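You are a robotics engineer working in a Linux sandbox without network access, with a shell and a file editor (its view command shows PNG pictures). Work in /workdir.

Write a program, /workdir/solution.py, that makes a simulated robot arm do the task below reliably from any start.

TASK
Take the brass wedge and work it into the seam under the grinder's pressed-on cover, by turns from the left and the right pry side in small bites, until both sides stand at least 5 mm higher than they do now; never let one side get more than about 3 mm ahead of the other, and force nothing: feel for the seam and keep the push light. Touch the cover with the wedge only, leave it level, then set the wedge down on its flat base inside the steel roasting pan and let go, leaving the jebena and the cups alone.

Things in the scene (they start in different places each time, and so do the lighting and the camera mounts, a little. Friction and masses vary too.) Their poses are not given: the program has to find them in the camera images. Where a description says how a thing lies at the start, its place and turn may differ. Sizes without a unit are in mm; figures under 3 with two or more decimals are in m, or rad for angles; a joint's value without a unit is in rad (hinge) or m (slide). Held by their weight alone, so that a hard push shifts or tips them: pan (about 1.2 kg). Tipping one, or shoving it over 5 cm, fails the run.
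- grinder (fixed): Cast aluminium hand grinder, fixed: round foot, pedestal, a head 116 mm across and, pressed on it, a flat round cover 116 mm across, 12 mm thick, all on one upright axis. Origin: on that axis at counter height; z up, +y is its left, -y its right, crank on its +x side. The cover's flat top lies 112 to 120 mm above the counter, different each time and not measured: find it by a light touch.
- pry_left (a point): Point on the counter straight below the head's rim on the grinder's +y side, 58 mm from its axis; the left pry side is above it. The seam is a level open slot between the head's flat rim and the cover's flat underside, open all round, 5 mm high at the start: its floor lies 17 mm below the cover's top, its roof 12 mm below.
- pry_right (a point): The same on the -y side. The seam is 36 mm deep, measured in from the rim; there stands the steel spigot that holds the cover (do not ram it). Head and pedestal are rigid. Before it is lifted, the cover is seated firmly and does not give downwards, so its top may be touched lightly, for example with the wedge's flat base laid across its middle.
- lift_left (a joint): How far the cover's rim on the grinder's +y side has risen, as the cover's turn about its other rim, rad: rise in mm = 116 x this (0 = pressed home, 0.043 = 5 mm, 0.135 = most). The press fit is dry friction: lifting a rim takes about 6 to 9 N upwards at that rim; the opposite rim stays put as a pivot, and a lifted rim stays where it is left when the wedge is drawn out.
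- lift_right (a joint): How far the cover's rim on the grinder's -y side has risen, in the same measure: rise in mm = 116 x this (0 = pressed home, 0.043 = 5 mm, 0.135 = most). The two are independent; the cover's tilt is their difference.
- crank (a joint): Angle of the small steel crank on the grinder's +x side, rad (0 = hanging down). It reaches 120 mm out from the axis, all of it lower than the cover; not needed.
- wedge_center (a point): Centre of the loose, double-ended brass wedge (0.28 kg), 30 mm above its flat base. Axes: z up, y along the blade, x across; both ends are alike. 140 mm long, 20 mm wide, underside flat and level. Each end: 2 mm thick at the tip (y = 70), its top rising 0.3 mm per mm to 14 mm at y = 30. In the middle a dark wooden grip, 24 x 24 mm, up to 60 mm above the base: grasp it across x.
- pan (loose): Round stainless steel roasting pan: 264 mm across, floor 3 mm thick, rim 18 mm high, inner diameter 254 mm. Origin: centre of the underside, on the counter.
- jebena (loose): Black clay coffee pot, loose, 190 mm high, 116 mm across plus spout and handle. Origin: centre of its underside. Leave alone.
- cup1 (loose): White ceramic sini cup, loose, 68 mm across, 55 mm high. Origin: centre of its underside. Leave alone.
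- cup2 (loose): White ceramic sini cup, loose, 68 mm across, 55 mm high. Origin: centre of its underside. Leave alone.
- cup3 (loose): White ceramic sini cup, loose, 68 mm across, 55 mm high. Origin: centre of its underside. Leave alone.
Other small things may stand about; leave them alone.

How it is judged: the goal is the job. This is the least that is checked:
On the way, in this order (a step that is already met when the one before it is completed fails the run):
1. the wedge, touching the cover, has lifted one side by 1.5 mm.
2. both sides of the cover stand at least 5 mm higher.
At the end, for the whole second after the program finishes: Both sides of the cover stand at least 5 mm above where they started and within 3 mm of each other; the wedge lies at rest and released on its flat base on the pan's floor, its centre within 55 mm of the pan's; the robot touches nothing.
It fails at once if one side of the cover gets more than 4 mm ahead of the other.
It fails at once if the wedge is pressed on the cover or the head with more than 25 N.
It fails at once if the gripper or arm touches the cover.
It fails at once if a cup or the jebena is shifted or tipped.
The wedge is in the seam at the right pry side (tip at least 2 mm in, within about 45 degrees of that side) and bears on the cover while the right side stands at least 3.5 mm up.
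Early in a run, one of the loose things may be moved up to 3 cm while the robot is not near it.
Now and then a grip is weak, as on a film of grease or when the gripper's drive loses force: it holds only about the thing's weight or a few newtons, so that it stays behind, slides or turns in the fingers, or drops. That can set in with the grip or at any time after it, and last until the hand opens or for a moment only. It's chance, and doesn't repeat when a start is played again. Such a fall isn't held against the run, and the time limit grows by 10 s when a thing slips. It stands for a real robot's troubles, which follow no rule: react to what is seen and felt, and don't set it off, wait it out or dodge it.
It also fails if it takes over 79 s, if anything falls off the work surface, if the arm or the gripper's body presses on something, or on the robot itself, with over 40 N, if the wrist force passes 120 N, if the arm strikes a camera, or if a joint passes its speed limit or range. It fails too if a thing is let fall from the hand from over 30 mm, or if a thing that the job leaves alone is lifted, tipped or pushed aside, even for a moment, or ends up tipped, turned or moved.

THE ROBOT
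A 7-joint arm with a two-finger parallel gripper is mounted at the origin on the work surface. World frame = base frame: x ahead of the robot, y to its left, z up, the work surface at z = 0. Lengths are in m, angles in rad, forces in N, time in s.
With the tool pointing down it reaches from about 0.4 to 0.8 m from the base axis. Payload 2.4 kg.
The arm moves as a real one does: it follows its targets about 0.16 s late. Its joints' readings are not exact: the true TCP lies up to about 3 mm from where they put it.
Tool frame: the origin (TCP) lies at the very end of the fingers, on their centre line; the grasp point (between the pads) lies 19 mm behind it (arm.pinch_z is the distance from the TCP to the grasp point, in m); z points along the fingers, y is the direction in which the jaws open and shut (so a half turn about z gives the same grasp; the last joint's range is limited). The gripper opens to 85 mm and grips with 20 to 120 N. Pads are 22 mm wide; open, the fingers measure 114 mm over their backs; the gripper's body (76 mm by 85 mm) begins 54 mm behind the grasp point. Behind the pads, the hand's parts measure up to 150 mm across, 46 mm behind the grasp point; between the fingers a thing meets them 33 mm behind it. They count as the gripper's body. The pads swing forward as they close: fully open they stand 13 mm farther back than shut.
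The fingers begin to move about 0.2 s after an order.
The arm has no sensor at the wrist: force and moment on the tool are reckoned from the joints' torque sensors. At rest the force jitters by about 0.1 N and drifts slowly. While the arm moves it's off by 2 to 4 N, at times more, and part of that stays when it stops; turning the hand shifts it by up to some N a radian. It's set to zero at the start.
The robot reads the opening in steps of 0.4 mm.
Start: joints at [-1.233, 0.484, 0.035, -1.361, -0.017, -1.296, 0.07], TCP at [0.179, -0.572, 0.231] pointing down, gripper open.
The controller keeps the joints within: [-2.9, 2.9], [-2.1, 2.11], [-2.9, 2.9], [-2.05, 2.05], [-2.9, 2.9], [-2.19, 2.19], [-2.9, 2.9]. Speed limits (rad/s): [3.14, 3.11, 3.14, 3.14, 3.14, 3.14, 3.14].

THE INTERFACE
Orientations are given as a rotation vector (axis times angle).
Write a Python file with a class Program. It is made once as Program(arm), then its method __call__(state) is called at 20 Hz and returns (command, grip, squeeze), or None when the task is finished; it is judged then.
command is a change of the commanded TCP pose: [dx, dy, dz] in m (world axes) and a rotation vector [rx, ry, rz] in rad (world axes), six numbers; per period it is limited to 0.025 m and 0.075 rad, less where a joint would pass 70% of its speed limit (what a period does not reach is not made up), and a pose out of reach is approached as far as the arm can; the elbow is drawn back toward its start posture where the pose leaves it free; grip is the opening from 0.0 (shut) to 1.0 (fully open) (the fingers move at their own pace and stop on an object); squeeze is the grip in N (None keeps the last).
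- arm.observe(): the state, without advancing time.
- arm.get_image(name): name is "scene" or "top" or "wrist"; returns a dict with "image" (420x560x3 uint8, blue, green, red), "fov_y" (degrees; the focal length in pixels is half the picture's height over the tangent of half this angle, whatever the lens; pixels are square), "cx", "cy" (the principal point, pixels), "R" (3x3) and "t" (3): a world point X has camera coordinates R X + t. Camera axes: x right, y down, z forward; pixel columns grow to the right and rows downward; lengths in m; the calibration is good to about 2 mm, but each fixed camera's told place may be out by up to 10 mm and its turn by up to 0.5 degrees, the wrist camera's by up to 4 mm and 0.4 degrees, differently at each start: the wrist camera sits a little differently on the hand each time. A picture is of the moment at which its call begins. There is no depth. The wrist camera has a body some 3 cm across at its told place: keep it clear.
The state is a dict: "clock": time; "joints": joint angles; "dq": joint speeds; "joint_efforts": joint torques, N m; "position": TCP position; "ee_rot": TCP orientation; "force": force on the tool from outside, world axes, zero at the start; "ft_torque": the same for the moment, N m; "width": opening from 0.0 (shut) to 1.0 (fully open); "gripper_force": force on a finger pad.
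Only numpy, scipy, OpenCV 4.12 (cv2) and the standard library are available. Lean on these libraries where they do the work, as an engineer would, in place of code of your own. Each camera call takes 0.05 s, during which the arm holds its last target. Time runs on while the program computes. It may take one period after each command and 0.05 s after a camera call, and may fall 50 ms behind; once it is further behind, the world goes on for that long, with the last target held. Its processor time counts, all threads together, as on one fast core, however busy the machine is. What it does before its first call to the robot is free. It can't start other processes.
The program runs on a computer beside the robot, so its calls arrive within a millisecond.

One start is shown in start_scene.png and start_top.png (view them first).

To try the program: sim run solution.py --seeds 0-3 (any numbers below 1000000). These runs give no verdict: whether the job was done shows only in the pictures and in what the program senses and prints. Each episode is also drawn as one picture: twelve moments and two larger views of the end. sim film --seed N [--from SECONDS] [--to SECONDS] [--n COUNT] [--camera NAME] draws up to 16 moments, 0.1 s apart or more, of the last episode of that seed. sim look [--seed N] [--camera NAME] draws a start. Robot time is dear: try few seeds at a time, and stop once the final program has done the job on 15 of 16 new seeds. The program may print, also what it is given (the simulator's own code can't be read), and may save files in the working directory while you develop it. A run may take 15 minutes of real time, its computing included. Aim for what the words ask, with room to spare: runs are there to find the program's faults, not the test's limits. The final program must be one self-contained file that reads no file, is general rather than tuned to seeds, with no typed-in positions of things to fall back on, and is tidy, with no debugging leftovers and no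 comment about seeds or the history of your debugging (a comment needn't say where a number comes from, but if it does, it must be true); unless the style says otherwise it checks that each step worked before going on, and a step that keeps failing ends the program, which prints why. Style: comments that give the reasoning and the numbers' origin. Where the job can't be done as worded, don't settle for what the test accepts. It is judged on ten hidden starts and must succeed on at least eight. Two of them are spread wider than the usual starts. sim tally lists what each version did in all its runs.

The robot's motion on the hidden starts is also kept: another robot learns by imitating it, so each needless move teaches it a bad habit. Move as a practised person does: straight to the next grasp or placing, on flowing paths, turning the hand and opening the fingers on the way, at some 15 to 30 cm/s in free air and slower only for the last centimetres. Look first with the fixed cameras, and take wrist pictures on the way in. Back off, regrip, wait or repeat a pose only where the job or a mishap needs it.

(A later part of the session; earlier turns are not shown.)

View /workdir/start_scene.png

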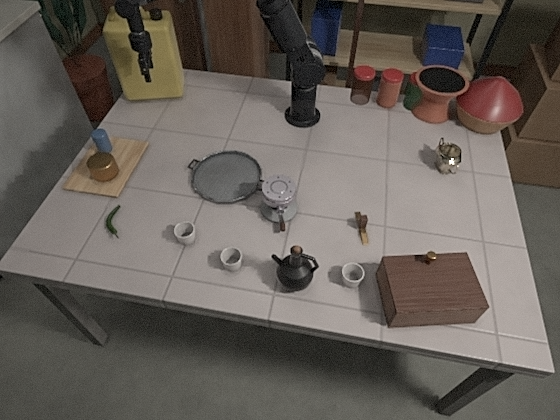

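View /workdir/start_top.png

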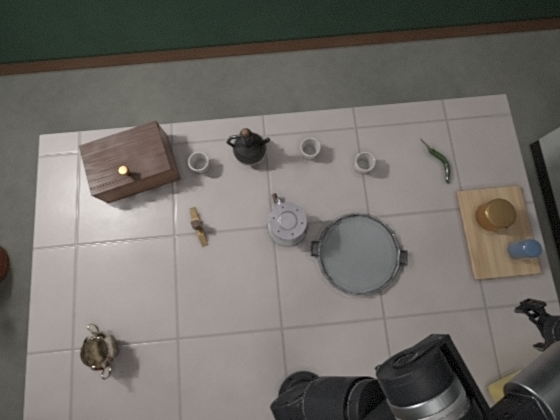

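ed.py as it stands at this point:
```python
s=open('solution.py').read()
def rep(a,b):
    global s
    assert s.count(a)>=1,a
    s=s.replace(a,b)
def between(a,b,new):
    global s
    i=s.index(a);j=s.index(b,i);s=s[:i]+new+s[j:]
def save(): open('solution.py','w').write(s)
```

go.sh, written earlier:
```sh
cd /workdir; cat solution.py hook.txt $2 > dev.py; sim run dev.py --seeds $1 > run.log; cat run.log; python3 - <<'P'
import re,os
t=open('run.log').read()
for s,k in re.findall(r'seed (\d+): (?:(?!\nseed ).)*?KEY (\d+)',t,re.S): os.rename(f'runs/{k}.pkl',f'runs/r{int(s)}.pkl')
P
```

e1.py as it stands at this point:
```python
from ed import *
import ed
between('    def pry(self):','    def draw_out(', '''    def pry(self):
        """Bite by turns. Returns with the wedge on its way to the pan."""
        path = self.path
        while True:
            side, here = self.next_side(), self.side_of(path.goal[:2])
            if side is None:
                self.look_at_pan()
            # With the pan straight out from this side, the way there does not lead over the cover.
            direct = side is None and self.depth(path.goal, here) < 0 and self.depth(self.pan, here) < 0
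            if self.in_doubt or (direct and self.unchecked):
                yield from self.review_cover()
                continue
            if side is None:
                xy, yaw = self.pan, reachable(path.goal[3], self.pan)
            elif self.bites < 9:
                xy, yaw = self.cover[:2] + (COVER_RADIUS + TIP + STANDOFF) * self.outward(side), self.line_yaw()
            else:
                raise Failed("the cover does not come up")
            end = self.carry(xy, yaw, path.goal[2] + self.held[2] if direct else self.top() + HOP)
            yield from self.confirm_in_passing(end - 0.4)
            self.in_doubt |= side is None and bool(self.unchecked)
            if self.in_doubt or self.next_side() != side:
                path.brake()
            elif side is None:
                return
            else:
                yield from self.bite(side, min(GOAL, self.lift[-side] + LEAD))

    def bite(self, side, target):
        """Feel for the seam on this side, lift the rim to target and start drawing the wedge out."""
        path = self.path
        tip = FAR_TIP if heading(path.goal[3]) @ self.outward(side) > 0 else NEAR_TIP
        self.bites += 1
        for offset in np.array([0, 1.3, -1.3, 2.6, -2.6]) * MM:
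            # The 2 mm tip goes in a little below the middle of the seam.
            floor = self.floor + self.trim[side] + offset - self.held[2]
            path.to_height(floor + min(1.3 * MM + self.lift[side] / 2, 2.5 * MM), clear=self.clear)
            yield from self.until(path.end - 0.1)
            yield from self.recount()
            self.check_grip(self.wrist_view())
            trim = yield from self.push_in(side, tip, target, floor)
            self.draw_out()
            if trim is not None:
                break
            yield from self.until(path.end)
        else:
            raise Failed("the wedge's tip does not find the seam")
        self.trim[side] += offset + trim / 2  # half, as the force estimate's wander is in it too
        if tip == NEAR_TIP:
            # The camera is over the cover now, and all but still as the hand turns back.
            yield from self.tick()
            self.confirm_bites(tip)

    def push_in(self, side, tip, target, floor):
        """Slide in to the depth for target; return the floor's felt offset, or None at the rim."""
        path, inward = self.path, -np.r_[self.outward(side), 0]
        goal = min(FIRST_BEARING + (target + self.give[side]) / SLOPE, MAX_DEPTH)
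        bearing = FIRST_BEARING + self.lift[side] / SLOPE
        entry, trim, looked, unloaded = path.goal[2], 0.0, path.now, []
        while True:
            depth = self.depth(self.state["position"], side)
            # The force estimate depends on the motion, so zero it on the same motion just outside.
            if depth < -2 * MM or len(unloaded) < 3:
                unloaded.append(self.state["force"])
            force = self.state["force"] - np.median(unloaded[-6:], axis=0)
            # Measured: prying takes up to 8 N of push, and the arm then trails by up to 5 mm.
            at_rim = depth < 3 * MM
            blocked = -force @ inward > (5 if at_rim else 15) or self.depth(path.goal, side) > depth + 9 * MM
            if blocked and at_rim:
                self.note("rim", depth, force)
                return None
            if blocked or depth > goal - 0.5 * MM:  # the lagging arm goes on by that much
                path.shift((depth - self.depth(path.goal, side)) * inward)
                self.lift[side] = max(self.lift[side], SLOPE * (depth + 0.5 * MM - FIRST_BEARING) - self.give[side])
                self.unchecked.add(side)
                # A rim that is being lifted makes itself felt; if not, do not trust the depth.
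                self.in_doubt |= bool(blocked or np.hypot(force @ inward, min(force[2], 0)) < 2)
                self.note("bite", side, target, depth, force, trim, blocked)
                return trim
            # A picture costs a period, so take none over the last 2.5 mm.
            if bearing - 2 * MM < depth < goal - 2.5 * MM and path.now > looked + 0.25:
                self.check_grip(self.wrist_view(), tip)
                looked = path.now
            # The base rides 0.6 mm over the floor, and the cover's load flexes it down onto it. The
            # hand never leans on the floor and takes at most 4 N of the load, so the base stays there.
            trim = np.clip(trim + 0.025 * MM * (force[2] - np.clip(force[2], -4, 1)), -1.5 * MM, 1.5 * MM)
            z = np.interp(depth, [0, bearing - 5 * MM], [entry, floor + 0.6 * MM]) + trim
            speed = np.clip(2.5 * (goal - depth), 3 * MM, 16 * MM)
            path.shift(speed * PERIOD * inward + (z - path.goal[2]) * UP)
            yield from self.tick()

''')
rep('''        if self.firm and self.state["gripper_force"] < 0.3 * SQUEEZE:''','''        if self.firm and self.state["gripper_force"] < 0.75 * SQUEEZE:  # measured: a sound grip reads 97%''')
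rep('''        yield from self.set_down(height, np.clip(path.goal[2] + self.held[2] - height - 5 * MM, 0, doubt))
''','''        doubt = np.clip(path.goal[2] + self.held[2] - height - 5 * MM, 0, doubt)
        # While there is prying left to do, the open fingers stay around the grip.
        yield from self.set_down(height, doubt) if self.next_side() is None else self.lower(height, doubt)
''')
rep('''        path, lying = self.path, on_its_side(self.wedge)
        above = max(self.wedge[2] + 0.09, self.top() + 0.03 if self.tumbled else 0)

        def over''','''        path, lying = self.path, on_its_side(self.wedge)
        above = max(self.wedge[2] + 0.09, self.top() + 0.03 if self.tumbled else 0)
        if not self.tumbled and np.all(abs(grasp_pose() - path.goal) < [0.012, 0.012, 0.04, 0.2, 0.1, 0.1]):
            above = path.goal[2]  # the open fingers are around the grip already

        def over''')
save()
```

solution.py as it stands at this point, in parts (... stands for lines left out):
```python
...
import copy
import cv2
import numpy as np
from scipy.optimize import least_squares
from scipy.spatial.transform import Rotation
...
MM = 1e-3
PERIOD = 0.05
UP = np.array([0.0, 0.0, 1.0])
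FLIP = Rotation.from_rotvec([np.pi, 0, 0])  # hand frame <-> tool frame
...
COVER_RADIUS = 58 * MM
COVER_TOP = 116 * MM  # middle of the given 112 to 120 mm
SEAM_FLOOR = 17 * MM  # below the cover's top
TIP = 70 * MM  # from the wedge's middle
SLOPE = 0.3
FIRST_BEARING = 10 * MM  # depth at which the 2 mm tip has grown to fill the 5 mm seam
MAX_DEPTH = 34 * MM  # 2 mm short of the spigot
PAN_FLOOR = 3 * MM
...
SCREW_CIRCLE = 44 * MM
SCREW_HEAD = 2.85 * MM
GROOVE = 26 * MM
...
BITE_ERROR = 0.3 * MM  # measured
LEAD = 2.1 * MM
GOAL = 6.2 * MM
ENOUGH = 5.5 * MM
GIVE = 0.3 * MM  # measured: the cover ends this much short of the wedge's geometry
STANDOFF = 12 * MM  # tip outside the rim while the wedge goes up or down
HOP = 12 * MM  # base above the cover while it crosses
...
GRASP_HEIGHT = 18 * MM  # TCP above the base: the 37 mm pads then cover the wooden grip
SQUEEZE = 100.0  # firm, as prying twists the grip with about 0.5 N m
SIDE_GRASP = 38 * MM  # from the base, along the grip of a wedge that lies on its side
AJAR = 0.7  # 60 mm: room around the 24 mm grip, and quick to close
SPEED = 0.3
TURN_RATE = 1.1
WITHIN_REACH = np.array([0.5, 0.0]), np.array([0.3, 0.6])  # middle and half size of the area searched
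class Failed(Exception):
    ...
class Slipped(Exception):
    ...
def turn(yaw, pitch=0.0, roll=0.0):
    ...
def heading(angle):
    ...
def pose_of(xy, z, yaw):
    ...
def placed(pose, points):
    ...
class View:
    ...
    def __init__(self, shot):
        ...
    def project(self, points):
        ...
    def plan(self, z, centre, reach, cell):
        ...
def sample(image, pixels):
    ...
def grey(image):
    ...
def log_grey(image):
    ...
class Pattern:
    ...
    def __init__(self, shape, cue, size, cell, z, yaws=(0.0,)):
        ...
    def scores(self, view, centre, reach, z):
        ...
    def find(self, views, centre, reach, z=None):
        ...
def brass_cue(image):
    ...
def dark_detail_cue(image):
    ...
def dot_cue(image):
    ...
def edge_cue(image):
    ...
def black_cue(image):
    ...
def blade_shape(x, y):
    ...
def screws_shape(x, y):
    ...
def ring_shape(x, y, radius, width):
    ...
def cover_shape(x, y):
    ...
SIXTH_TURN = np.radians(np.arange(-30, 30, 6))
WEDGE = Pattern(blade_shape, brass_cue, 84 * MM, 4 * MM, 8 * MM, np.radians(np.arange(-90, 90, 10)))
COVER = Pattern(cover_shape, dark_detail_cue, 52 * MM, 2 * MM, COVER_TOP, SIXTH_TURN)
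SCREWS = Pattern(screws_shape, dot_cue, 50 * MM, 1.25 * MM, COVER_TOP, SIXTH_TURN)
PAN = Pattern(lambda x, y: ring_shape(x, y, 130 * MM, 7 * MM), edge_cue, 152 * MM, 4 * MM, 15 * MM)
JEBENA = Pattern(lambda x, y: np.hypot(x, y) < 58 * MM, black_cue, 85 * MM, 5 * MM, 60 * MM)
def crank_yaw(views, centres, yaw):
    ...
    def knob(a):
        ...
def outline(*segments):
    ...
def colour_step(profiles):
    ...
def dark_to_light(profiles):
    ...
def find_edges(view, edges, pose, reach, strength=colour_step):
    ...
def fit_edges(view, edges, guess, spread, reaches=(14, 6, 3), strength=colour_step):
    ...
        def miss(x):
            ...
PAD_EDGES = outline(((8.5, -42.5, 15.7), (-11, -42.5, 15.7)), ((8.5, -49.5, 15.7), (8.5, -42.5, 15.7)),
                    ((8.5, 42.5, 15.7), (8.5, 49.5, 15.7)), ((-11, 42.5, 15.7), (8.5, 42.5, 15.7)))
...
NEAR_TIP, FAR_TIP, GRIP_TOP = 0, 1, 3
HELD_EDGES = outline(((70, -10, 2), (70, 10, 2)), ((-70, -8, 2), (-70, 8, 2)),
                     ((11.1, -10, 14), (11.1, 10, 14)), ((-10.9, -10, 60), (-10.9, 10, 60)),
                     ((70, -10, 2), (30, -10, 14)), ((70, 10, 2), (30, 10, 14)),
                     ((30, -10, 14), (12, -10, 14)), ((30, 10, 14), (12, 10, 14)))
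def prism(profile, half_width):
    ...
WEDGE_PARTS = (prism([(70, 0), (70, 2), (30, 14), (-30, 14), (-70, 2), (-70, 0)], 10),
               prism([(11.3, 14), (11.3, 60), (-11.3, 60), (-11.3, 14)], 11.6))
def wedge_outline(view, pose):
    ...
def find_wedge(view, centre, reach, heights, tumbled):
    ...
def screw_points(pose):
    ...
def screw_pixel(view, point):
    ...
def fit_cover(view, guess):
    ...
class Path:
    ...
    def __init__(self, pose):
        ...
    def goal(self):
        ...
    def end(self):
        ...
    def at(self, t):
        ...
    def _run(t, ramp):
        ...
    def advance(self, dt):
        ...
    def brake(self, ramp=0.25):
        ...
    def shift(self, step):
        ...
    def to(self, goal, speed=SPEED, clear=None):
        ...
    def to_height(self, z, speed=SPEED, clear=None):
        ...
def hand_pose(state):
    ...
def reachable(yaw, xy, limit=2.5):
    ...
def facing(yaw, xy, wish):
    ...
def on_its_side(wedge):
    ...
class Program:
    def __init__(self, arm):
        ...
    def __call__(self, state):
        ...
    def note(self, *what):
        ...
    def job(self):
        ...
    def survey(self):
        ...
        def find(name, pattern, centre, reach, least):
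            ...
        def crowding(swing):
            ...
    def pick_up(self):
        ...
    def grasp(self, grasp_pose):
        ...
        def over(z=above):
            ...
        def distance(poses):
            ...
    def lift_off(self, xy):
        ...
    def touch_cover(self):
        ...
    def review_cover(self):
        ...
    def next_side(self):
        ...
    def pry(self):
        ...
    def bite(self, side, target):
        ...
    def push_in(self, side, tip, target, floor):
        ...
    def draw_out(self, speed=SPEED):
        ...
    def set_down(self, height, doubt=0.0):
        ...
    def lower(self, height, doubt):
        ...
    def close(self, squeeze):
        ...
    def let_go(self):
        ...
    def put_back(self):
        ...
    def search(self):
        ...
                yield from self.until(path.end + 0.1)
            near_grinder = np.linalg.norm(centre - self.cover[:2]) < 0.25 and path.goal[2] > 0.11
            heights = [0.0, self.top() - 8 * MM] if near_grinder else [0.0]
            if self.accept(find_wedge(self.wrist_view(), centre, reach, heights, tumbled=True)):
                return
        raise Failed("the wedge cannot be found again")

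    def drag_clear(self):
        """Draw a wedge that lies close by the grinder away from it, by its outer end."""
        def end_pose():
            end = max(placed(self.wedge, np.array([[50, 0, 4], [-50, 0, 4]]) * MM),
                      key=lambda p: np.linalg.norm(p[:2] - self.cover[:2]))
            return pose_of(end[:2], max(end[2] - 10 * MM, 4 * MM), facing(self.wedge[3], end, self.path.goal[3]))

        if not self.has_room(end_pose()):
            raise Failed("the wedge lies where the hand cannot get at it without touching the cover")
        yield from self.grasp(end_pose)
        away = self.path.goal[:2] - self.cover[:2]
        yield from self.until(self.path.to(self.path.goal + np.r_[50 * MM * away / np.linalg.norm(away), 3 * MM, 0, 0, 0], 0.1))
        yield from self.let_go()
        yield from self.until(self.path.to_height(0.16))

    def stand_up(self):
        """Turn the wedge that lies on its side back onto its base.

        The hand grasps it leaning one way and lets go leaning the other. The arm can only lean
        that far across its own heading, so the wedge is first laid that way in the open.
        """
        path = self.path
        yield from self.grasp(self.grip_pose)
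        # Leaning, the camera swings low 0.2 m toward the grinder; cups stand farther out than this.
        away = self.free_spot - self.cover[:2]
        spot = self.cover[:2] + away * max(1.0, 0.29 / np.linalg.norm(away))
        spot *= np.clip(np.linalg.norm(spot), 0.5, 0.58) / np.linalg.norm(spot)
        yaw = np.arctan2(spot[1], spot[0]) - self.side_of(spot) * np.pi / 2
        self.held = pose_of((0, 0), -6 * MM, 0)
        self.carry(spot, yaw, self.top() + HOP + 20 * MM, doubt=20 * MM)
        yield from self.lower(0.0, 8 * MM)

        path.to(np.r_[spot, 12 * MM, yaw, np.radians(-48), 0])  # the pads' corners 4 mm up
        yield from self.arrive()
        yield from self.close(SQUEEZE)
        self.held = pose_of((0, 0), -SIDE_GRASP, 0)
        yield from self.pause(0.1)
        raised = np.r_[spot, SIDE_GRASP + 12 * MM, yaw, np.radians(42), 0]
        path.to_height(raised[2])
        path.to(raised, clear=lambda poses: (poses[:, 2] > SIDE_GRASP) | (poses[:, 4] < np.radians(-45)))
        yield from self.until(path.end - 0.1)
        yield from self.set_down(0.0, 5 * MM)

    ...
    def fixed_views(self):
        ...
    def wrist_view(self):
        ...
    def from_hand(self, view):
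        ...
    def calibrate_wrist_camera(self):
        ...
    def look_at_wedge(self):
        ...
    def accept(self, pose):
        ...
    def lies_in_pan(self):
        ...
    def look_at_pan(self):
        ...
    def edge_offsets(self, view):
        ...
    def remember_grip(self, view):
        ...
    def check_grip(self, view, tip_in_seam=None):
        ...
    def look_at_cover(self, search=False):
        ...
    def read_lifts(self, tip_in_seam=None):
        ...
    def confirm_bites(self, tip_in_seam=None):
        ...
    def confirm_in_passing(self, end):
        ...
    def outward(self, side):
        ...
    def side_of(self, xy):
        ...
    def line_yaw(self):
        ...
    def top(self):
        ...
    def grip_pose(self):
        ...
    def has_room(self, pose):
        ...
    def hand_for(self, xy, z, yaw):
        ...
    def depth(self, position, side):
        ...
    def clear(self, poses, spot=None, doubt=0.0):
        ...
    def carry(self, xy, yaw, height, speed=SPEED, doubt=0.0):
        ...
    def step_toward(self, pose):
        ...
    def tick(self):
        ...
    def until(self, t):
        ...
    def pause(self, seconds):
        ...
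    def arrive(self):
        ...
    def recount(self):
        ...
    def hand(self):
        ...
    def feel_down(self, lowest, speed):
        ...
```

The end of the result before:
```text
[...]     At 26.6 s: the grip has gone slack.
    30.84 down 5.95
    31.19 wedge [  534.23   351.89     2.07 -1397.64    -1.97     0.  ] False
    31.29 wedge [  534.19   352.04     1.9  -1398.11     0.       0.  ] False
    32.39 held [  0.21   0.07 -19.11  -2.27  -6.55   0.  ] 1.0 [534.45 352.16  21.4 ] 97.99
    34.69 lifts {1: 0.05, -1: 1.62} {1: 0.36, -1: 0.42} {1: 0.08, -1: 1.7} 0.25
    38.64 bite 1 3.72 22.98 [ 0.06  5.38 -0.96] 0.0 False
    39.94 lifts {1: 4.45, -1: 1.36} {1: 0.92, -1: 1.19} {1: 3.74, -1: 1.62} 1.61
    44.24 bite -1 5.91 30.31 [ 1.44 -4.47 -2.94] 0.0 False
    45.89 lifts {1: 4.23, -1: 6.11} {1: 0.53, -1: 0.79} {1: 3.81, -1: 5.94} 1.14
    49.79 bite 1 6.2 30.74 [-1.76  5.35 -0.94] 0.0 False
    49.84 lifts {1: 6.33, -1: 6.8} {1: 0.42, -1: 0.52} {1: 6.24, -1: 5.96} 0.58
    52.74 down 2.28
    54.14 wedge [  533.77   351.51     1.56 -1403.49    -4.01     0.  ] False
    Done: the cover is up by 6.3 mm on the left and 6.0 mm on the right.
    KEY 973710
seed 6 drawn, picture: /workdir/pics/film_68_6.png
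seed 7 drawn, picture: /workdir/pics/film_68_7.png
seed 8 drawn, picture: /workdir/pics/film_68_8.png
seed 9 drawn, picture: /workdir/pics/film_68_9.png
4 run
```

```bash
cd /workdir && python3 - <<'P'
import pickle,numpy as np
np.set_printoptions(suppress=True,precision=1,linewidth=200)
D=pickle.load(open('runs/r6.pkl','rb'));L=D['log']
R,t=D['info']['mount'];print(-R.T@t*1e3)
for l in L:
    if 5.3<l['clock']<7.2: print(round(l['clock'],2),l['tag'],l['position']*1e3,round(l['gripper_force'],1),round(l['width']*85,1),l['force'])
P
```

```text
[ 80.7 -10.8 141.3]
5.32 grasp [412.  256.4  18.4] 98.1 22.7 [-3.9 -0.9  4.8]
5.37 lift_off [412.  256.4  18.4] 98.3 22.7 [-4.6 -1.4  5.1]
5.47 lift_off [412.  256.4  18.4] 98.0 22.7 [-5.  -1.1  6.1]
5.52 lift_off [412.  256.4  18.4] 98.0 22.7 [-4.1 -1.5  3.1]
5.57 lift_off [411.9 256.4  18.5] 98.0 22.7 [-3.7 -1.3 -3. ]
5.62 lift_off [411.3 256.2  18.7] 98.0 22.7 [-3.2 -0.9 -3.3]
5.67 lift_off [410.7 255.8  19.9] 98.0 26.3 [-3.2 -1.1 -0.8]
5.72 put_back [410.7 255.6  22.9] 98.0 26.3 [-3.  -0.5 -0.9]
5.82 put_back [411.4 255.9  33.5] 98.0 26.3 [-3.6 -0.7 -0.1]
5.87 put_back [411.8 256.1  39.3] 98.0 26.3 [-2.3 -0.3 -1.8]
5.92 put_back [411.6 255.8  46.5] 98.0 26.3 [-2.9 -0.8 -0.5]
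5.97 put_back [412.2 255.9  53.7] 98.0 26.3 [-2.8  0.2 -0.5]
6.02 put_back [413.1 256.2  59.1] 98.0 26.3 [-3.   0.2 -0. ]
6.07 put_back [413.4 256.2  62.2] 98.0 26.3 [-2.6  0.7 -0.1]
6.12 put_back [413.1 255.9  63.3] 98.0 26.3 [-2.8  0.6 -0.2]
6.17 lower [412.6 255.6  63.5] 98.0 26.3 [-2.4  0.5 -0.5]
6.32 lower [412.2 255.3  63.6] 98.0 26.3 [-2.1  0.8 -0.4]
6.37 lower [412.1 255.3  63.5] 0.0 26.3 [-2.3  0.7 -0.4]
6.42 lower [411.9 255.3  63.1] 0.0 26.3 [-2.6  0.6 -0.2]
6.47 lower [411.7 255.1  62.5] 0.0 26.3 [-2.7  0.2 -0.1]
6.52 lower [411.8 255.1  61.5] 0.0 26.3 [-2.9  0.4 -0.2]
6.57 lower [412.  255.2  60.1] 0.0 26.3 [-2.9  0.5 -0.2]
6.62 feel_down [412.2 255.3  58.4] 0.0 26.3 [-2.5  0.3 -0.3]
6.67 feel_down [412.3 255.4  56.8] 0.0 26.3 [-2.8  0.5 -0.4]
6.72 feel_down [412.3 255.4  55.3] 0.0 26.3 [-2.5  0.1 -0.4]
6.77 feel_down [412.4 255.5  53.9] 0.0 26.3 [-2.5  0.4 -0.4]
6.82 feel_down [412.7 255.7  53.3] 68.0 21.5 [-10.1  -1.2  44.4]
6.87 lower [413.1 255.8  53.5] 97.2 19.9 [-8.8 -1.3 34.2]
6.92 lower [413.4 255.9  53.4] 98.5 19.9 [-13.   -1.8  53.6]
6.97 lower [413.5 256.   53.5] 97.1 19.9 [-10.   -1.9  39.3]
7.02 lower [413.5 256.   53.6] 97.4 19.9 [-6.8 -1.3 25.1]
7.07 lower [413.5 255.9  53.7] 97.7 19.9 [-3.3  0.2 15.7]
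7.12 lower [413.  255.9  53.4] 0.0 25.9 [-2.5  0.7  0.2]
7.17 lower [412.7 255.8  53.3] 0.0 33.0 [-2.4  0.3  0.2]
```

```bash
cd /workdir && cat > e1.py <<'P'
from ed import *
between('    def drag_clear(self):','    def stand_up(', '''    def drag_clear(self):
        """Draw a wedge that lies close by the grinder away from it, by whichever hold has room."""
        path = self.path

        def by_outer_end():
            end = max(placed(self.wedge, np.array([[50, 0, 4], [-50, 0, 4]]) * MM),
                      key=lambda p: np.linalg.norm(p[:2] - self.cover[:2]))
            return pose_of(end[:2], max(end[2] - 10 * MM, 4 * MM), facing(self.wedge[3], end, path.goal[3]))

        def crosswise():  # the grip is square, and the fingertips stay 10 mm above the blade
            x, y, z, yaw, _, _ = self.grip_pose()
            return pose_of((x, y), z + 6 * MM, facing(yaw + np.pi / 2, (x, y), path.goal[3]))

        holds = [by_outer_end] if on_its_side(self.wedge) else [crosswise, by_outer_end]
        holds = [hold for hold in holds if self.has_room(hold())]
        if not holds:
            raise Failed("the wedge lies where the hand cannot get at it without touching the cover")
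        yield from self.grasp(holds[0])
        away = path.goal[:2] - self.cover[:2]
        yield from self.until(path.to(path.goal + np.r_[50 * MM * away / np.linalg.norm(away), 3 * MM, 0, 0, 0], 0.1))
        yield from self.let_go()
        yield from self.until(path.to_height(0.16))

''')
save()
P
python3 e1.py
cat > f3.txt <<'P'

_Q = Program
class Program(_Q):
    """dev only: wrong floor, or the wedge left close by the grinder."""
    done = False
    def touch_cover(s):
        k = int(abs(s.pics[0]['t'][0] * 1e7 + s.pics[0]['t'][1] * 1e8) % 1e6)
        if k in (189674, 495527):
            yield from super().touch_cover(); s.floor += {189674: -2.6, 495527: 3.0}[k] * MM; print('FAULT floor'); return
        if s.done:
            yield from super().touch_cover(); return
        s.done = True; s.firm = False; p = s.path
        yield from s.let_go(); yield from s.until(p.to_height(.1))
        yield from s.until(p.to(p.goal + [0, 0, 0, facing(p.goal[3] + np.pi / 2, p.goal[:2], p.goal[3]) - p.goal[3], 0, 0]))
        yield from s.until(p.to_height(.024)); yield from s.pause(.2); yield from s.close(100.); yield from s.pause(.1)
        side = s.side_of(p.goal[:2]); xy = s.cover[:2] + .122 * s.outward(side); print(s.cover)
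        yield from s.until(p.to_height(.15)); yield from s.until(p.to(pose_of(xy, .15, s.line_yaw())))
        yield from s.until(p.to_height(.025)); yield from s.pause(.2); yield from s.let_go(); yield from s.until(p.to_height(.15))
        raise Slipped('FAULT laid close')
P
bash go.sh 1-3 f3.txt | grep -v " pan 0"
```

```text
seed 1: ran (39.8 s, 0.05 s of it while the program computed)
  peaks (forces smoothed over 0.04 s; joint_speed as a share of its limit): {'wrist_N': 10.87, 'joint_speed': 0.18}
  printed:
    3.60 wedge [ 586.97  311.19   -2.21 -300.06    0.      0.  ] False
    4.10 wedge [ 578.87  291.98   -1.32 -289.86    0.      0.  ] False
    5.65 held [  0.18   0.05 -19.15  -1.92   2.     0.  ] 1.0 [579.04 292.06  18.43] 97.95
    8.50 touch 118.01 -0.43 [601.22  48.03 118.43 275.23   1.89   6.09] 2
    FAULT floor
    11.05 rim 1.04 [ 2.4  -5.33  0.56]
    14.45 bite -1 2.1 17.62 [ 1.32 -4.41  1.14] 0.43 False
    16.00 lifts {1: 0.0, -1: 2.23} {1: 0.35, -1: 0.42} {1: 0.0, -1: 2.14} 0.27
    17.70 rim 0.41 [-2.48  5.65  1.2 ]
    21.75 bite 1 4.27 24.85 [-1.37  5.65  3.22] 1.5 False
    23.05 lifts {1: 4.21, -1: 2.14} {1: 0.37, -1: 0.43} {1: 4.3, -1: 2.17} 0.46
    27.40 bite -1 6.2 31.07 [ 2.17 -5.64  0.53] 0.16 False
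    29.05 lifts {1: 4.09, -1: 6.26} {1: 0.35, -1: 0.42} {1: 4.27, -1: 6.2} 0.29
    33.05 bite 1 6.2 31.47 [-2.15  4.7   1.72] 0.5 False
    33.10 lifts {1: 5.92, -1: 6.53} {1: 0.46, -1: 0.61} {1: 6.25, -1: 6.22} 0.69
    37.05 down 2.31
    38.45 wedge [  518.19  -355.72     0.83 -1298.98     3.78     0.  ] False
    Done: the cover is up by 6.2 mm on the left and 6.2 mm on the right.
    KEY 189674
seed 2: ran (44.34 s, 0.09 s of it while the program computed)
  peaks (forces smoothed over 0.04 s; joint_speed as a share of its limit): {'wrist_N': 16.28, 'joint_speed': 0.38}
  printed:
    1.80 wedge [  541.22  -332.84    -3.46 -1027.97     0.       0.  ] False
    2.25 wedge [  540.3   -333.82    -2.12 -1021.98     0.       0.  ] False
    3.80 held [  0.27   0.01 -19.19  -2.81   3.73   0.  ] 1.0 [ 540.31 -333.86   18.25] 97.84
    At 4.0 s: the grip has gone slack.
    6.30 down -1.16
    6.65 wedge [  540.27  -333.76    -1.43 -1023.5      8.45     0.  ] False
    6.75 wedge [  540.47  -333.9     -1.12 -1025.63     0.       0.  ] False
    7.85 held [  0.16  -0.01 -19.19  -0.27   3.25   0.  ] 1.0 [ 540.55 -334.04   18.27] 97.8
    11.05 touch 112.79 -0.9 [ 553.4   -30.25  113.69 -243.44    6.77   -2.74] 2
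    FAULT floor
    13.65 rim 1.27 [-1.65 -5.67  1.22]
    15.70 rim 1.28 [-1.74 -5.87  2.07]
    18.90 bite -1 2.1 17.54 [-1.08 -3.05 -6.71] -1.36 False
    20.45 lifts {1: 0.04, -1: 3.19} {1: 0.59, -1: 0.94} {1: 0.0, -1: 2.11} 1.31
    22.20 rim 0.55 [1.69 6.42 0.97]
    24.20 rim 0.41 [1.5  6.01 1.51]
    28.00 bite 1 4.31 24.95 [ 0.83  3.75 -7.92] -1.5 False
    29.35 lifts {1: 5.14, -1: 2.96} {1: 0.76, -1: 1.03} {1: 4.33, -1: 2.21} 1.38
    33.50 bite -1 6.2 30.65 [-1.89 -3.53 -7.64] -1.5 False
    35.20 lifts {1: 4.96, -1: 6.11} {1: 0.53, -1: 0.8} {1: 4.44, -1: 6.2} 1.11
    38.85 bite 1 6.2 30.9 [ 1.42  4.22 -7.03] -0.63 False
    38.90 lifts {1: 6.88, -1: 6.43} {1: 0.42, -1: 0.52} {1: 6.23, -1: 6.19} 0.43
    41.50 down 2.49
    42.90 wedge [ 443.69  231.71    1.92 1327.     -0.27    0.  ] False
    Done: the cover is up by 6.5 mm on the left and 6.2 mm on the right.
    KEY 495527
seed 3: ran (51.18 s, 0.28 s of it while the program computed)
  peaks (forces smoothed over 0.04 s; joint_speed as a share of its limit): {'wrist_N': 16.42, 'joint_speed': 0.42}
  printed:
    1.90 wedge [ 501.98 -227.12   -3.38 1091.57    0.      0.  ] False
    2.35 wedge [ 501.46 -228.31   -1.77 1093.36    0.      0.  ] False
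    3.90 held [  0.11  -0.13 -18.92   4.22   0.94   0.  ] 1.0 [ 501.09 -228.28   18.21] 97.56
    [0.56 0.06 0.12 0.   0.   0.  ]
    At 14.0 s: FAULT laid close.
    14.25 wedge [560.14 -60.4   -1.31   2.63   6.07   0.  ] False
    14.25 wedge [560.17 -60.43  -1.27   2.68   0.     0.  ] False
    14.79 wedge [560.13 -60.48  -1.14  -0.65   0.     0.  ] False
    18.59 wedge [ 560.25 -110.16   -1.56    3.79    8.64    0.  ] False
    19.20 wedge [ 559.91 -110.14   -1.19    0.21    0.      0.  ] False
    20.00 wedge [ 558.93 -110.59   -1.13    0.66    0.      0.  ] False
    21.55 held [  0.17   0.11 -19.07   4.26   6.79   0.  ] 0.98 [ 559.13 -110.79   18.46] 97.89
    24.95 touch 115.23 -0.78 [556.35  63.22 116.01  53.66   3.99  -2.27] 2
    28.60 bite 1 2.1 17.63 [-0.4   3.82 -5.73] -0.1 False
    30.15 lifts {1: 2.01, -1: 0.0} {1: 0.42, -1: 0.35} {1: 2.14, -1: 0.0} 0.31
    33.60 bite -1 4.19 24.88 [-0.02 -4.89 -4.46] -0.0 False
    34.90 lifts {1: 2.02, -1: 4.29} {1: 0.43, -1: 0.38} {1: 2.09, -1: 4.31} 0.28
    39.15 bite 1 6.2 31.44 [ 0.29  4.08 -3.77] -0.8 False
    40.85 lifts {1: 5.93, -1: 4.42} {1: 0.42, -1: 0.35} {1: 6.24, -1: 4.3} 0.41
    44.55 bite -1 6.2 31.25 [-0.57 -4.02 -4.26] -0.0 False
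    44.60 lifts {1: 6.01, -1: 5.95} {1: 0.52, -1: 0.42} {1: 6.14, -1: 6.21} 0.37
    48.35 down 2.43
    49.75 wedge [  411.65   351.13     1.59 -1519.96   -11.58     0.  ] False
    Done: the cover is up by 6.1 mm on the left and 6.1 mm on the right.
    KEY 605534
seed 1 drawn, picture: /workdir/pics/film_71_1.png
seed 2 drawn, picture: /workdir/pics/film_71_2.png
seed 3 drawn, picture: /workdir/pics/film_71_3.png
3 run
```

```bash
cd /workdir && cat > e1.py <<'P'
from ed import *
rep("np.array([0, 1.3, -1.3, 2.6, -2.6]) * MM:","np.array([0, 2, -2, 4, -4]) * MM:  # the tip has 3 mm of play in the seam")
rep("        self.trim[side] += offset + trim / 2  # half,","        self.floor += offset\n        self.trim[side] += trim / 2  # half,")
rep("-1.5 * MM, 1.5 * MM)","-2.5 * MM, 2.5 * MM)")
save()
P
python3 e1.py
cat > f4.txt <<'P'

_Q = Program
class Program(_Q):
    """dev only: grip fails altogether deep in the seam."""
    t0 = None
    def __call__(s, st):
        r = super().__call__(st)
        if r is None: return r
        k = int(abs(s.pics[0]['t'][0] * 1e7 + s.pics[0]['t'][1] * 1e8) % 1e6)
        n, d = {189674: (3, .027), 495527: (2, .022), 605534: (4, .028)}[k]
        if s.t0 is None and s.bites == n and s.where() == 'push_in' and s.depth(st['position'], s.side_of(st['position'][:2])) > d:
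            s.t0 = st['clock']; print('FAULT at', s.t0, st['position'])
        if s.t0 is not None and st['clock'] < s.t0 + 1.5 and s.grip == 0: r = (r[0], .36, r[2])
        return r
P
bash go.sh 1-3 f4.txt | grep -v " pan 0"
```

```text
seed 1: ran (42.37 s, 0.27 s of it while the program computed)
  peaks (forces smoothed over 0.04 s; joint_speed as a share of its limit): {'wrist_N': 12.53, 'joint_speed': 0.18}
  printed:
    3.55 wedge [ 587.02  311.13   -2.17 -299.73    0.      0.  ] False
    4.05 wedge [ 578.85  291.95   -1.28 -290.23    0.      0.  ] False
    5.60 held [  0.2   -0.09 -19.13   0.78   2.28   0.  ] 1.0 [579.02 292.05  18.43] 97.95
    8.45 touch 118.01 -0.36 [601.22  48.06 118.37 275.22   1.3    6.45] 2
    At 11.1 s: the grip has gone slack.
    At 11.4 s: the wedge has left the fingers.
    11.95 wedge [  643.19  -102.35    -1.71 -1287.94     2.86     0.  ] False
    12.19 wedge [  643.19  -102.4     -1.73 -1287.33     0.       0.  ] False
    13.74 held [  0.04   0.31 -19.35  -5.52   4.36   0.  ] 0.89 [ 643.5  -102.52   18.46] 98.68
    15.74 lifts {1: 0.0, -1: 1.18} {1: 0.36, -1: 0.42} {1: 0.0, -1: 0.0} 0.32
    19.39 bite 1 3.28 21.56 [-0.34  2.56 -5.78] -0.22 False
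    20.69 lifts {1: 3.19, -1: 1.32} {1: 0.38, -1: 0.43} {1: 3.32, -1: 1.18} 0.45
    FAULT at 24.4917 [ 0.63 -0.05  0.12]
    At 24.7 s: the grip has gone slack.
    At 26.3 s: the wedge has left the fingers.
    26.79 wedge [  646.58  -111.14    -1.24 -1273.44    -0.39     0.  ] False
    26.79 wedge [  646.56  -111.16    -1.01 -1273.99     0.       0.  ] False
    27.68 wedge [  646.36  -110.95    -1.62 -1275.45     0.       0.  ] False
    29.23 held [  0.17   0.23 -19.54  -1.82   4.58   0.  ] 0.88 [ 646.64 -111.09   18.61] 98.69
    31.23 lifts {1: 3.23, -1: 7.71} {1: 0.35, -1: 0.41} {1: 3.27, -1: 1.18} 0.34
    35.42 bite 1 6.2 31.5 [-1.04  3.54 -4.9 ] -0.03 False
    35.48 lifts {1: 5.77, -1: 8.29} {1: 0.43, -1: 0.57} {1: 6.25, -1: 7.71} 0.66
    39.52 down 2.15
    40.92 wedge [  517.96  -353.64     0.52 -1294.58     5.12     0.  ] False
    Done: the cover is up by 6.1 mm on the left and 7.7 mm on the right.
    KEY 189674
seed 2: ran (51.39 s, 0.14 s of it while the program computed)
  peaks (forces smoothed over 0.04 s; joint_speed as a share of its limit): {'wrist_N': 60.12, 'joint_speed': 0.49}
  printed:
    1.80 wedge [  541.22  -332.84    -3.46 -1027.97     0.       0.  ] False
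    2.25 wedge [  540.3   -333.82    -2.12 -1021.98     0.       0.  ] False
    3.80 held [  0.27   0.01 -19.19  -2.81   3.73   0.  ] 1.0 [ 540.31 -333.86   18.25] 97.84
    7.00 touch 112.81 -0.88 [ 553.41  -30.26  113.69 -243.88    6.31   -4.58] 2
    10.75 bite -1 2.1 17.6 [-1.57 -4.06 -6.91] -0.66 False
    12.30 lifts {1: 0.17, -1: 1.79} {1: 0.56, -1: 0.86} {1: 0.0, -1: 2.13} 1.22
    FAULT at 15.6 [0.58 0.07 0.12]
    At 15.9 s: the grip has gone slack.
    At 17.4 s: the wedge has left the fingers.
    17.90 wedge [  584.98   119.21    10.86 -1506.11   -36.62  1570.8 ] True
    18.84 wedge [  583.2    120.49     5.87 -1517.04     0.62  1570.8 ] True
    19.64 wedge [  583.14   118.43     8.89 -1514.98     1.96  1570.8 ] True
    21.99 dropped [1.21 0.   0.   0.   0.   0.  ]
    24.84 down 10.03
    30.79 down 2.89
    32.54 wedge [ 494.34 -304.31   -1.02 -578.85    1.05    0.  ] False
    32.54 dropped [ 0.   -0.27  0.    0.    0.    0.  ]
    33.09 wedge [ 493.46 -304.27   -1.64 -580.59    0.      0.  ] False
    33.89 wedge [ 493.41 -303.52   -1.1  -580.34    0.      0.  ] False
    36.39 held [ -0.23  -0.05 -18.97  -0.05   4.71   0.  ] 1.0 [ 493.61 -303.6    18.26] 98.06
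    38.59 lifts {1: 5.89, -1: 1.87} {1: 0.37, -1: 0.43} {1: 0.0, -1: 2.09} 0.36
    43.09 bite -1 6.2 31.43 [-1.24 -4.68 -5.31] -0.13 False
    44.89 lifts {1: 5.68, -1: 6.24} {1: 0.51, -1: 1.02} {1: 5.89, -1: 6.24} 1.06
    46.24 lifts {1: 5.81, -1: 6.32} {1: 0.36, -1: 0.43} {1: 5.89, -1: 6.24} 0.16
    48.59 down 2.89
    49.99 wedge [ 443.72  233.78    1.77 1324.76    0.14    0.  ] False
    Done: the cover is up by 5.8 mm on the left and 6.3 mm on the right.
    KEY 495527
seed 3: ran (57.45 s, 0.25 s of it while the program computed)
  peaks (forces smoothed over 0.04 s; joint_speed as a share of its limit): {'wrist_N': 18.68, 'joint_speed': 0.45}
  printed:
    1.90 wedge [ 501.98 -227.12   -3.38 1091.57    0.      0.  ] False
    2.35 wedge [ 501.46 -228.31   -1.77 1093.36    0.      0.  ] False
    3.90 held [  0.11  -0.13 -18.92   4.22   0.94   0.  ] 1.0 [ 501.09 -228.28   18.21] 97.56
    6.95 touch 114.89 -1.13 [556.54  65.03 116.02  53.16   2.35   1.11] 2
    10.70 bite -1 2.1 17.81 [-0.17 -5.05 -4.04] -0.0 False
    12.25 lifts {1: 0.0, -1: 2.12} {1: 0.35, -1: 0.42} {1: 0.0, -1: 2.19} 0.19
    15.95 bite 1 4.27 24.85 [ 0.24  4.48 -1.47] 0.0 False
    17.25 lifts {1: 4.22, -1: 2.08} {1: 0.38, -1: 0.43} {1: 4.31, -1: 2.17} 0.35
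    21.40 bite -1 6.2 31.35 [-0.95 -4.46 -4.98] -0.22 False
    23.10 lifts {1: 4.27, -1: 6.2} {1: 0.35, -1: 0.42} {1: 4.27, -1: 6.23} 0.2
    FAULT at 26.6 [0.55 0.16 0.12]
    At 26.9 s: the grip has gone slack.
    At 28.4 s: the wedge has left the fingers.
    28.90 wedge [  580.46   215.5      8.77 -1334.19     2.73 -1570.8 ] True
    32.40 wedge [  579.06   211.       6.89 -1321.72    -2.7  -1570.8 ] True
    33.20 wedge [  581.33   212.36     6.96 -1339.29   -64.64 -1570.8 ] True
    39.50 down 1.25
    44.20 down 8.69
    45.90 wedge [ 501.43 -228.23   -1.47 -473.47   12.59    0.  ] False
    46.00 dropped [ 0.   -0.17  0.    0.    0.    0.  ]
    46.45 wedge [ 501.18 -228.     -1.57 -467.36    0.      0.  ] False
    47.25 wedge [ 501.24 -226.91   -0.47 -468.86    0.      0.  ] False
    49.75 held [ -0.13   0.25 -18.98   0.12   7.52   0.  ] 0.86 [ 501.37 -226.98   18.22] 98.01
    52.00 lifts {1: 7.74, -1: 6.3} {1: 0.37, -1: 0.42} {1: 4.27, -1: 6.22} 0.53
    54.55 down 2.37
    55.95 wedge [  410.21   354.04     1.53 -1519.51     2.22     0.  ] False
    Done: the cover is up by 7.7 mm on the left and 6.3 mm on the right.
    KEY 605534
seed 1 drawn, picture: /workdir/pics/film_74_1.png
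seed 2 drawn, picture: /workdir/pics/film_74_2.png
seed 3 drawn, picture: /workdir/pics/film_74_3.png
3 run
```

```bash
cd /workdir && python3 - <<'P'
import pickle,numpy as np
np.set_printoptions(suppress=True,precision=1,linewidth=200)
D=pickle.load(open('runs/r1.pkl','rb'));L=D['log'];I=D['info']
c=I['cover']
for l in L:
    if 10.5<l['clock']<12.1: print(round(l['clock'],2),l['tag'],l['position']*1e3,'depth',round(128-np.linalg.norm(l['position'][:2]-c[:2])*1e3,1),round(l['gripper_force'],1),round(l['width']*85,1),l['force'])
P
sim film --seed 1 --from 10.8 --to 11.9 --n 12 --camera wrist
```

```text
10.55 push_in [637.1 -78.9 121.4] depth -3.9 98.2 22.7 [ 0.6  0.2 -3.2]
10.6 push_in [636.9 -78.1 121.5] depth -3.1 98.2 22.7 [ 0.9  0.2 -3.4]
10.65 push_in [636.6 -77.3 121.5] depth -2.3 98.2 22.7 [ 0.7  0.1 -3.3]
10.7 push_in [636.4 -76.5 121.5] depth -1.4 98.2 22.7 [ 0.7  0.  -3.5]
10.75 push_in [636.2 -75.7 121.5] depth -0.6 98.2 22.7 [ 0.9 -0.1 -3.4]
10.8 push_in [636.  -74.9 121.5] depth 0.2 98.2 22.7 [ 0.9 -0.3 -3.2]
10.85 push_in [635.8 -74.2 121.5] depth 1.0 98.2 22.7 [ 1.1  0.1 -3.3]
10.9 push_in [635.5 -73.4 121.5] depth 1.8 98.2 22.7 [ 1.4 -0.  -3.2]
10.95 push_in [635.3 -72.6 121.5] depth 2.6 98.2 22.7 [ 1.1  0.1 -3.5]
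11.0 push_in [635.1 -71.9 121.5] depth 3.4 98.2 22.7 [ 1.3 -0.  -3.5]
11.05 push_in [634.9 -71.1 121.4] depth 4.2 98.0 22.7 [ 1.4  0.4 -3.5]
11.1 lower [634.7 -70.3 121.3] depth 5.0 72.3 23.1 [ 1.3  0.4 -3.4]
11.25 lower [634.1 -68.4 121. ] depth 7.0 32.7 23.5 [ 1.1 -0.2 -2.8]
11.3 lower [634.2 -68.2 121.1] depth 7.1 25.3 23.5 [ 1.2 -0.7 -2.4]
11.35 lower [634.2 -68.3 121.2] depth 7.1 15.1 23.5 [ 1.4 -0.6 -1.6]
11.4 lower [634.3 -68.3 121.2] depth 7.0 0.0 20.7 [ 1.   0.1 -0.2]
11.45 search [634.6 -69.1 121.4] depth 6.2 0.0 12.7 [ 1.   0.2 -0.5]
11.5 search [635.3 -70.7 121.9] depth 4.5 0.0 4.8 [ 1.1  0.4 -0.2]
11.55 search [636.1 -73.  122.3] depth 2.1 0.0 0.0 [ 1.2  0.7 -0.1]
11.6 search [636.8 -75.5 122.5] depth -0.6 0.0 0.0 [ 1.   0.8 -0.4]
11.65 search [637.4 -78.  122.4] depth -3.1 0.0 0.0 [ 1.   0.3 -0.4]
11.7 search [637.7 -80.  122.1] depth -5.2 0.0 6.0 [ 0.6  0.  -0.6]
11.75 search [637.9 -81.4 121.8] depth -6.6 0.0 13.1 [ 0.8  0.5 -0.8]
11.8 search [638.  -82.2 121.6] depth -7.3 0.0 20.7 [ 0.4  0.2 -0.9]
11.85 search [638.  -82.5 121.5] depth -7.6 0.0 28.3 [ 0.5  0.1 -0.6]
11.9 search [638.  -82.5 121.5] depth -7.6 0.0 35.4 [ 0.5  0.3 -0.7]
11.95 grasp [638.  -82.4 121.4] depth -7.6 0.0 43.0 [ 0.4  0.1 -0.7]
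picture: /workdir/pics/part_5_1.png
```

View /workdir/pics/part_5_1.png

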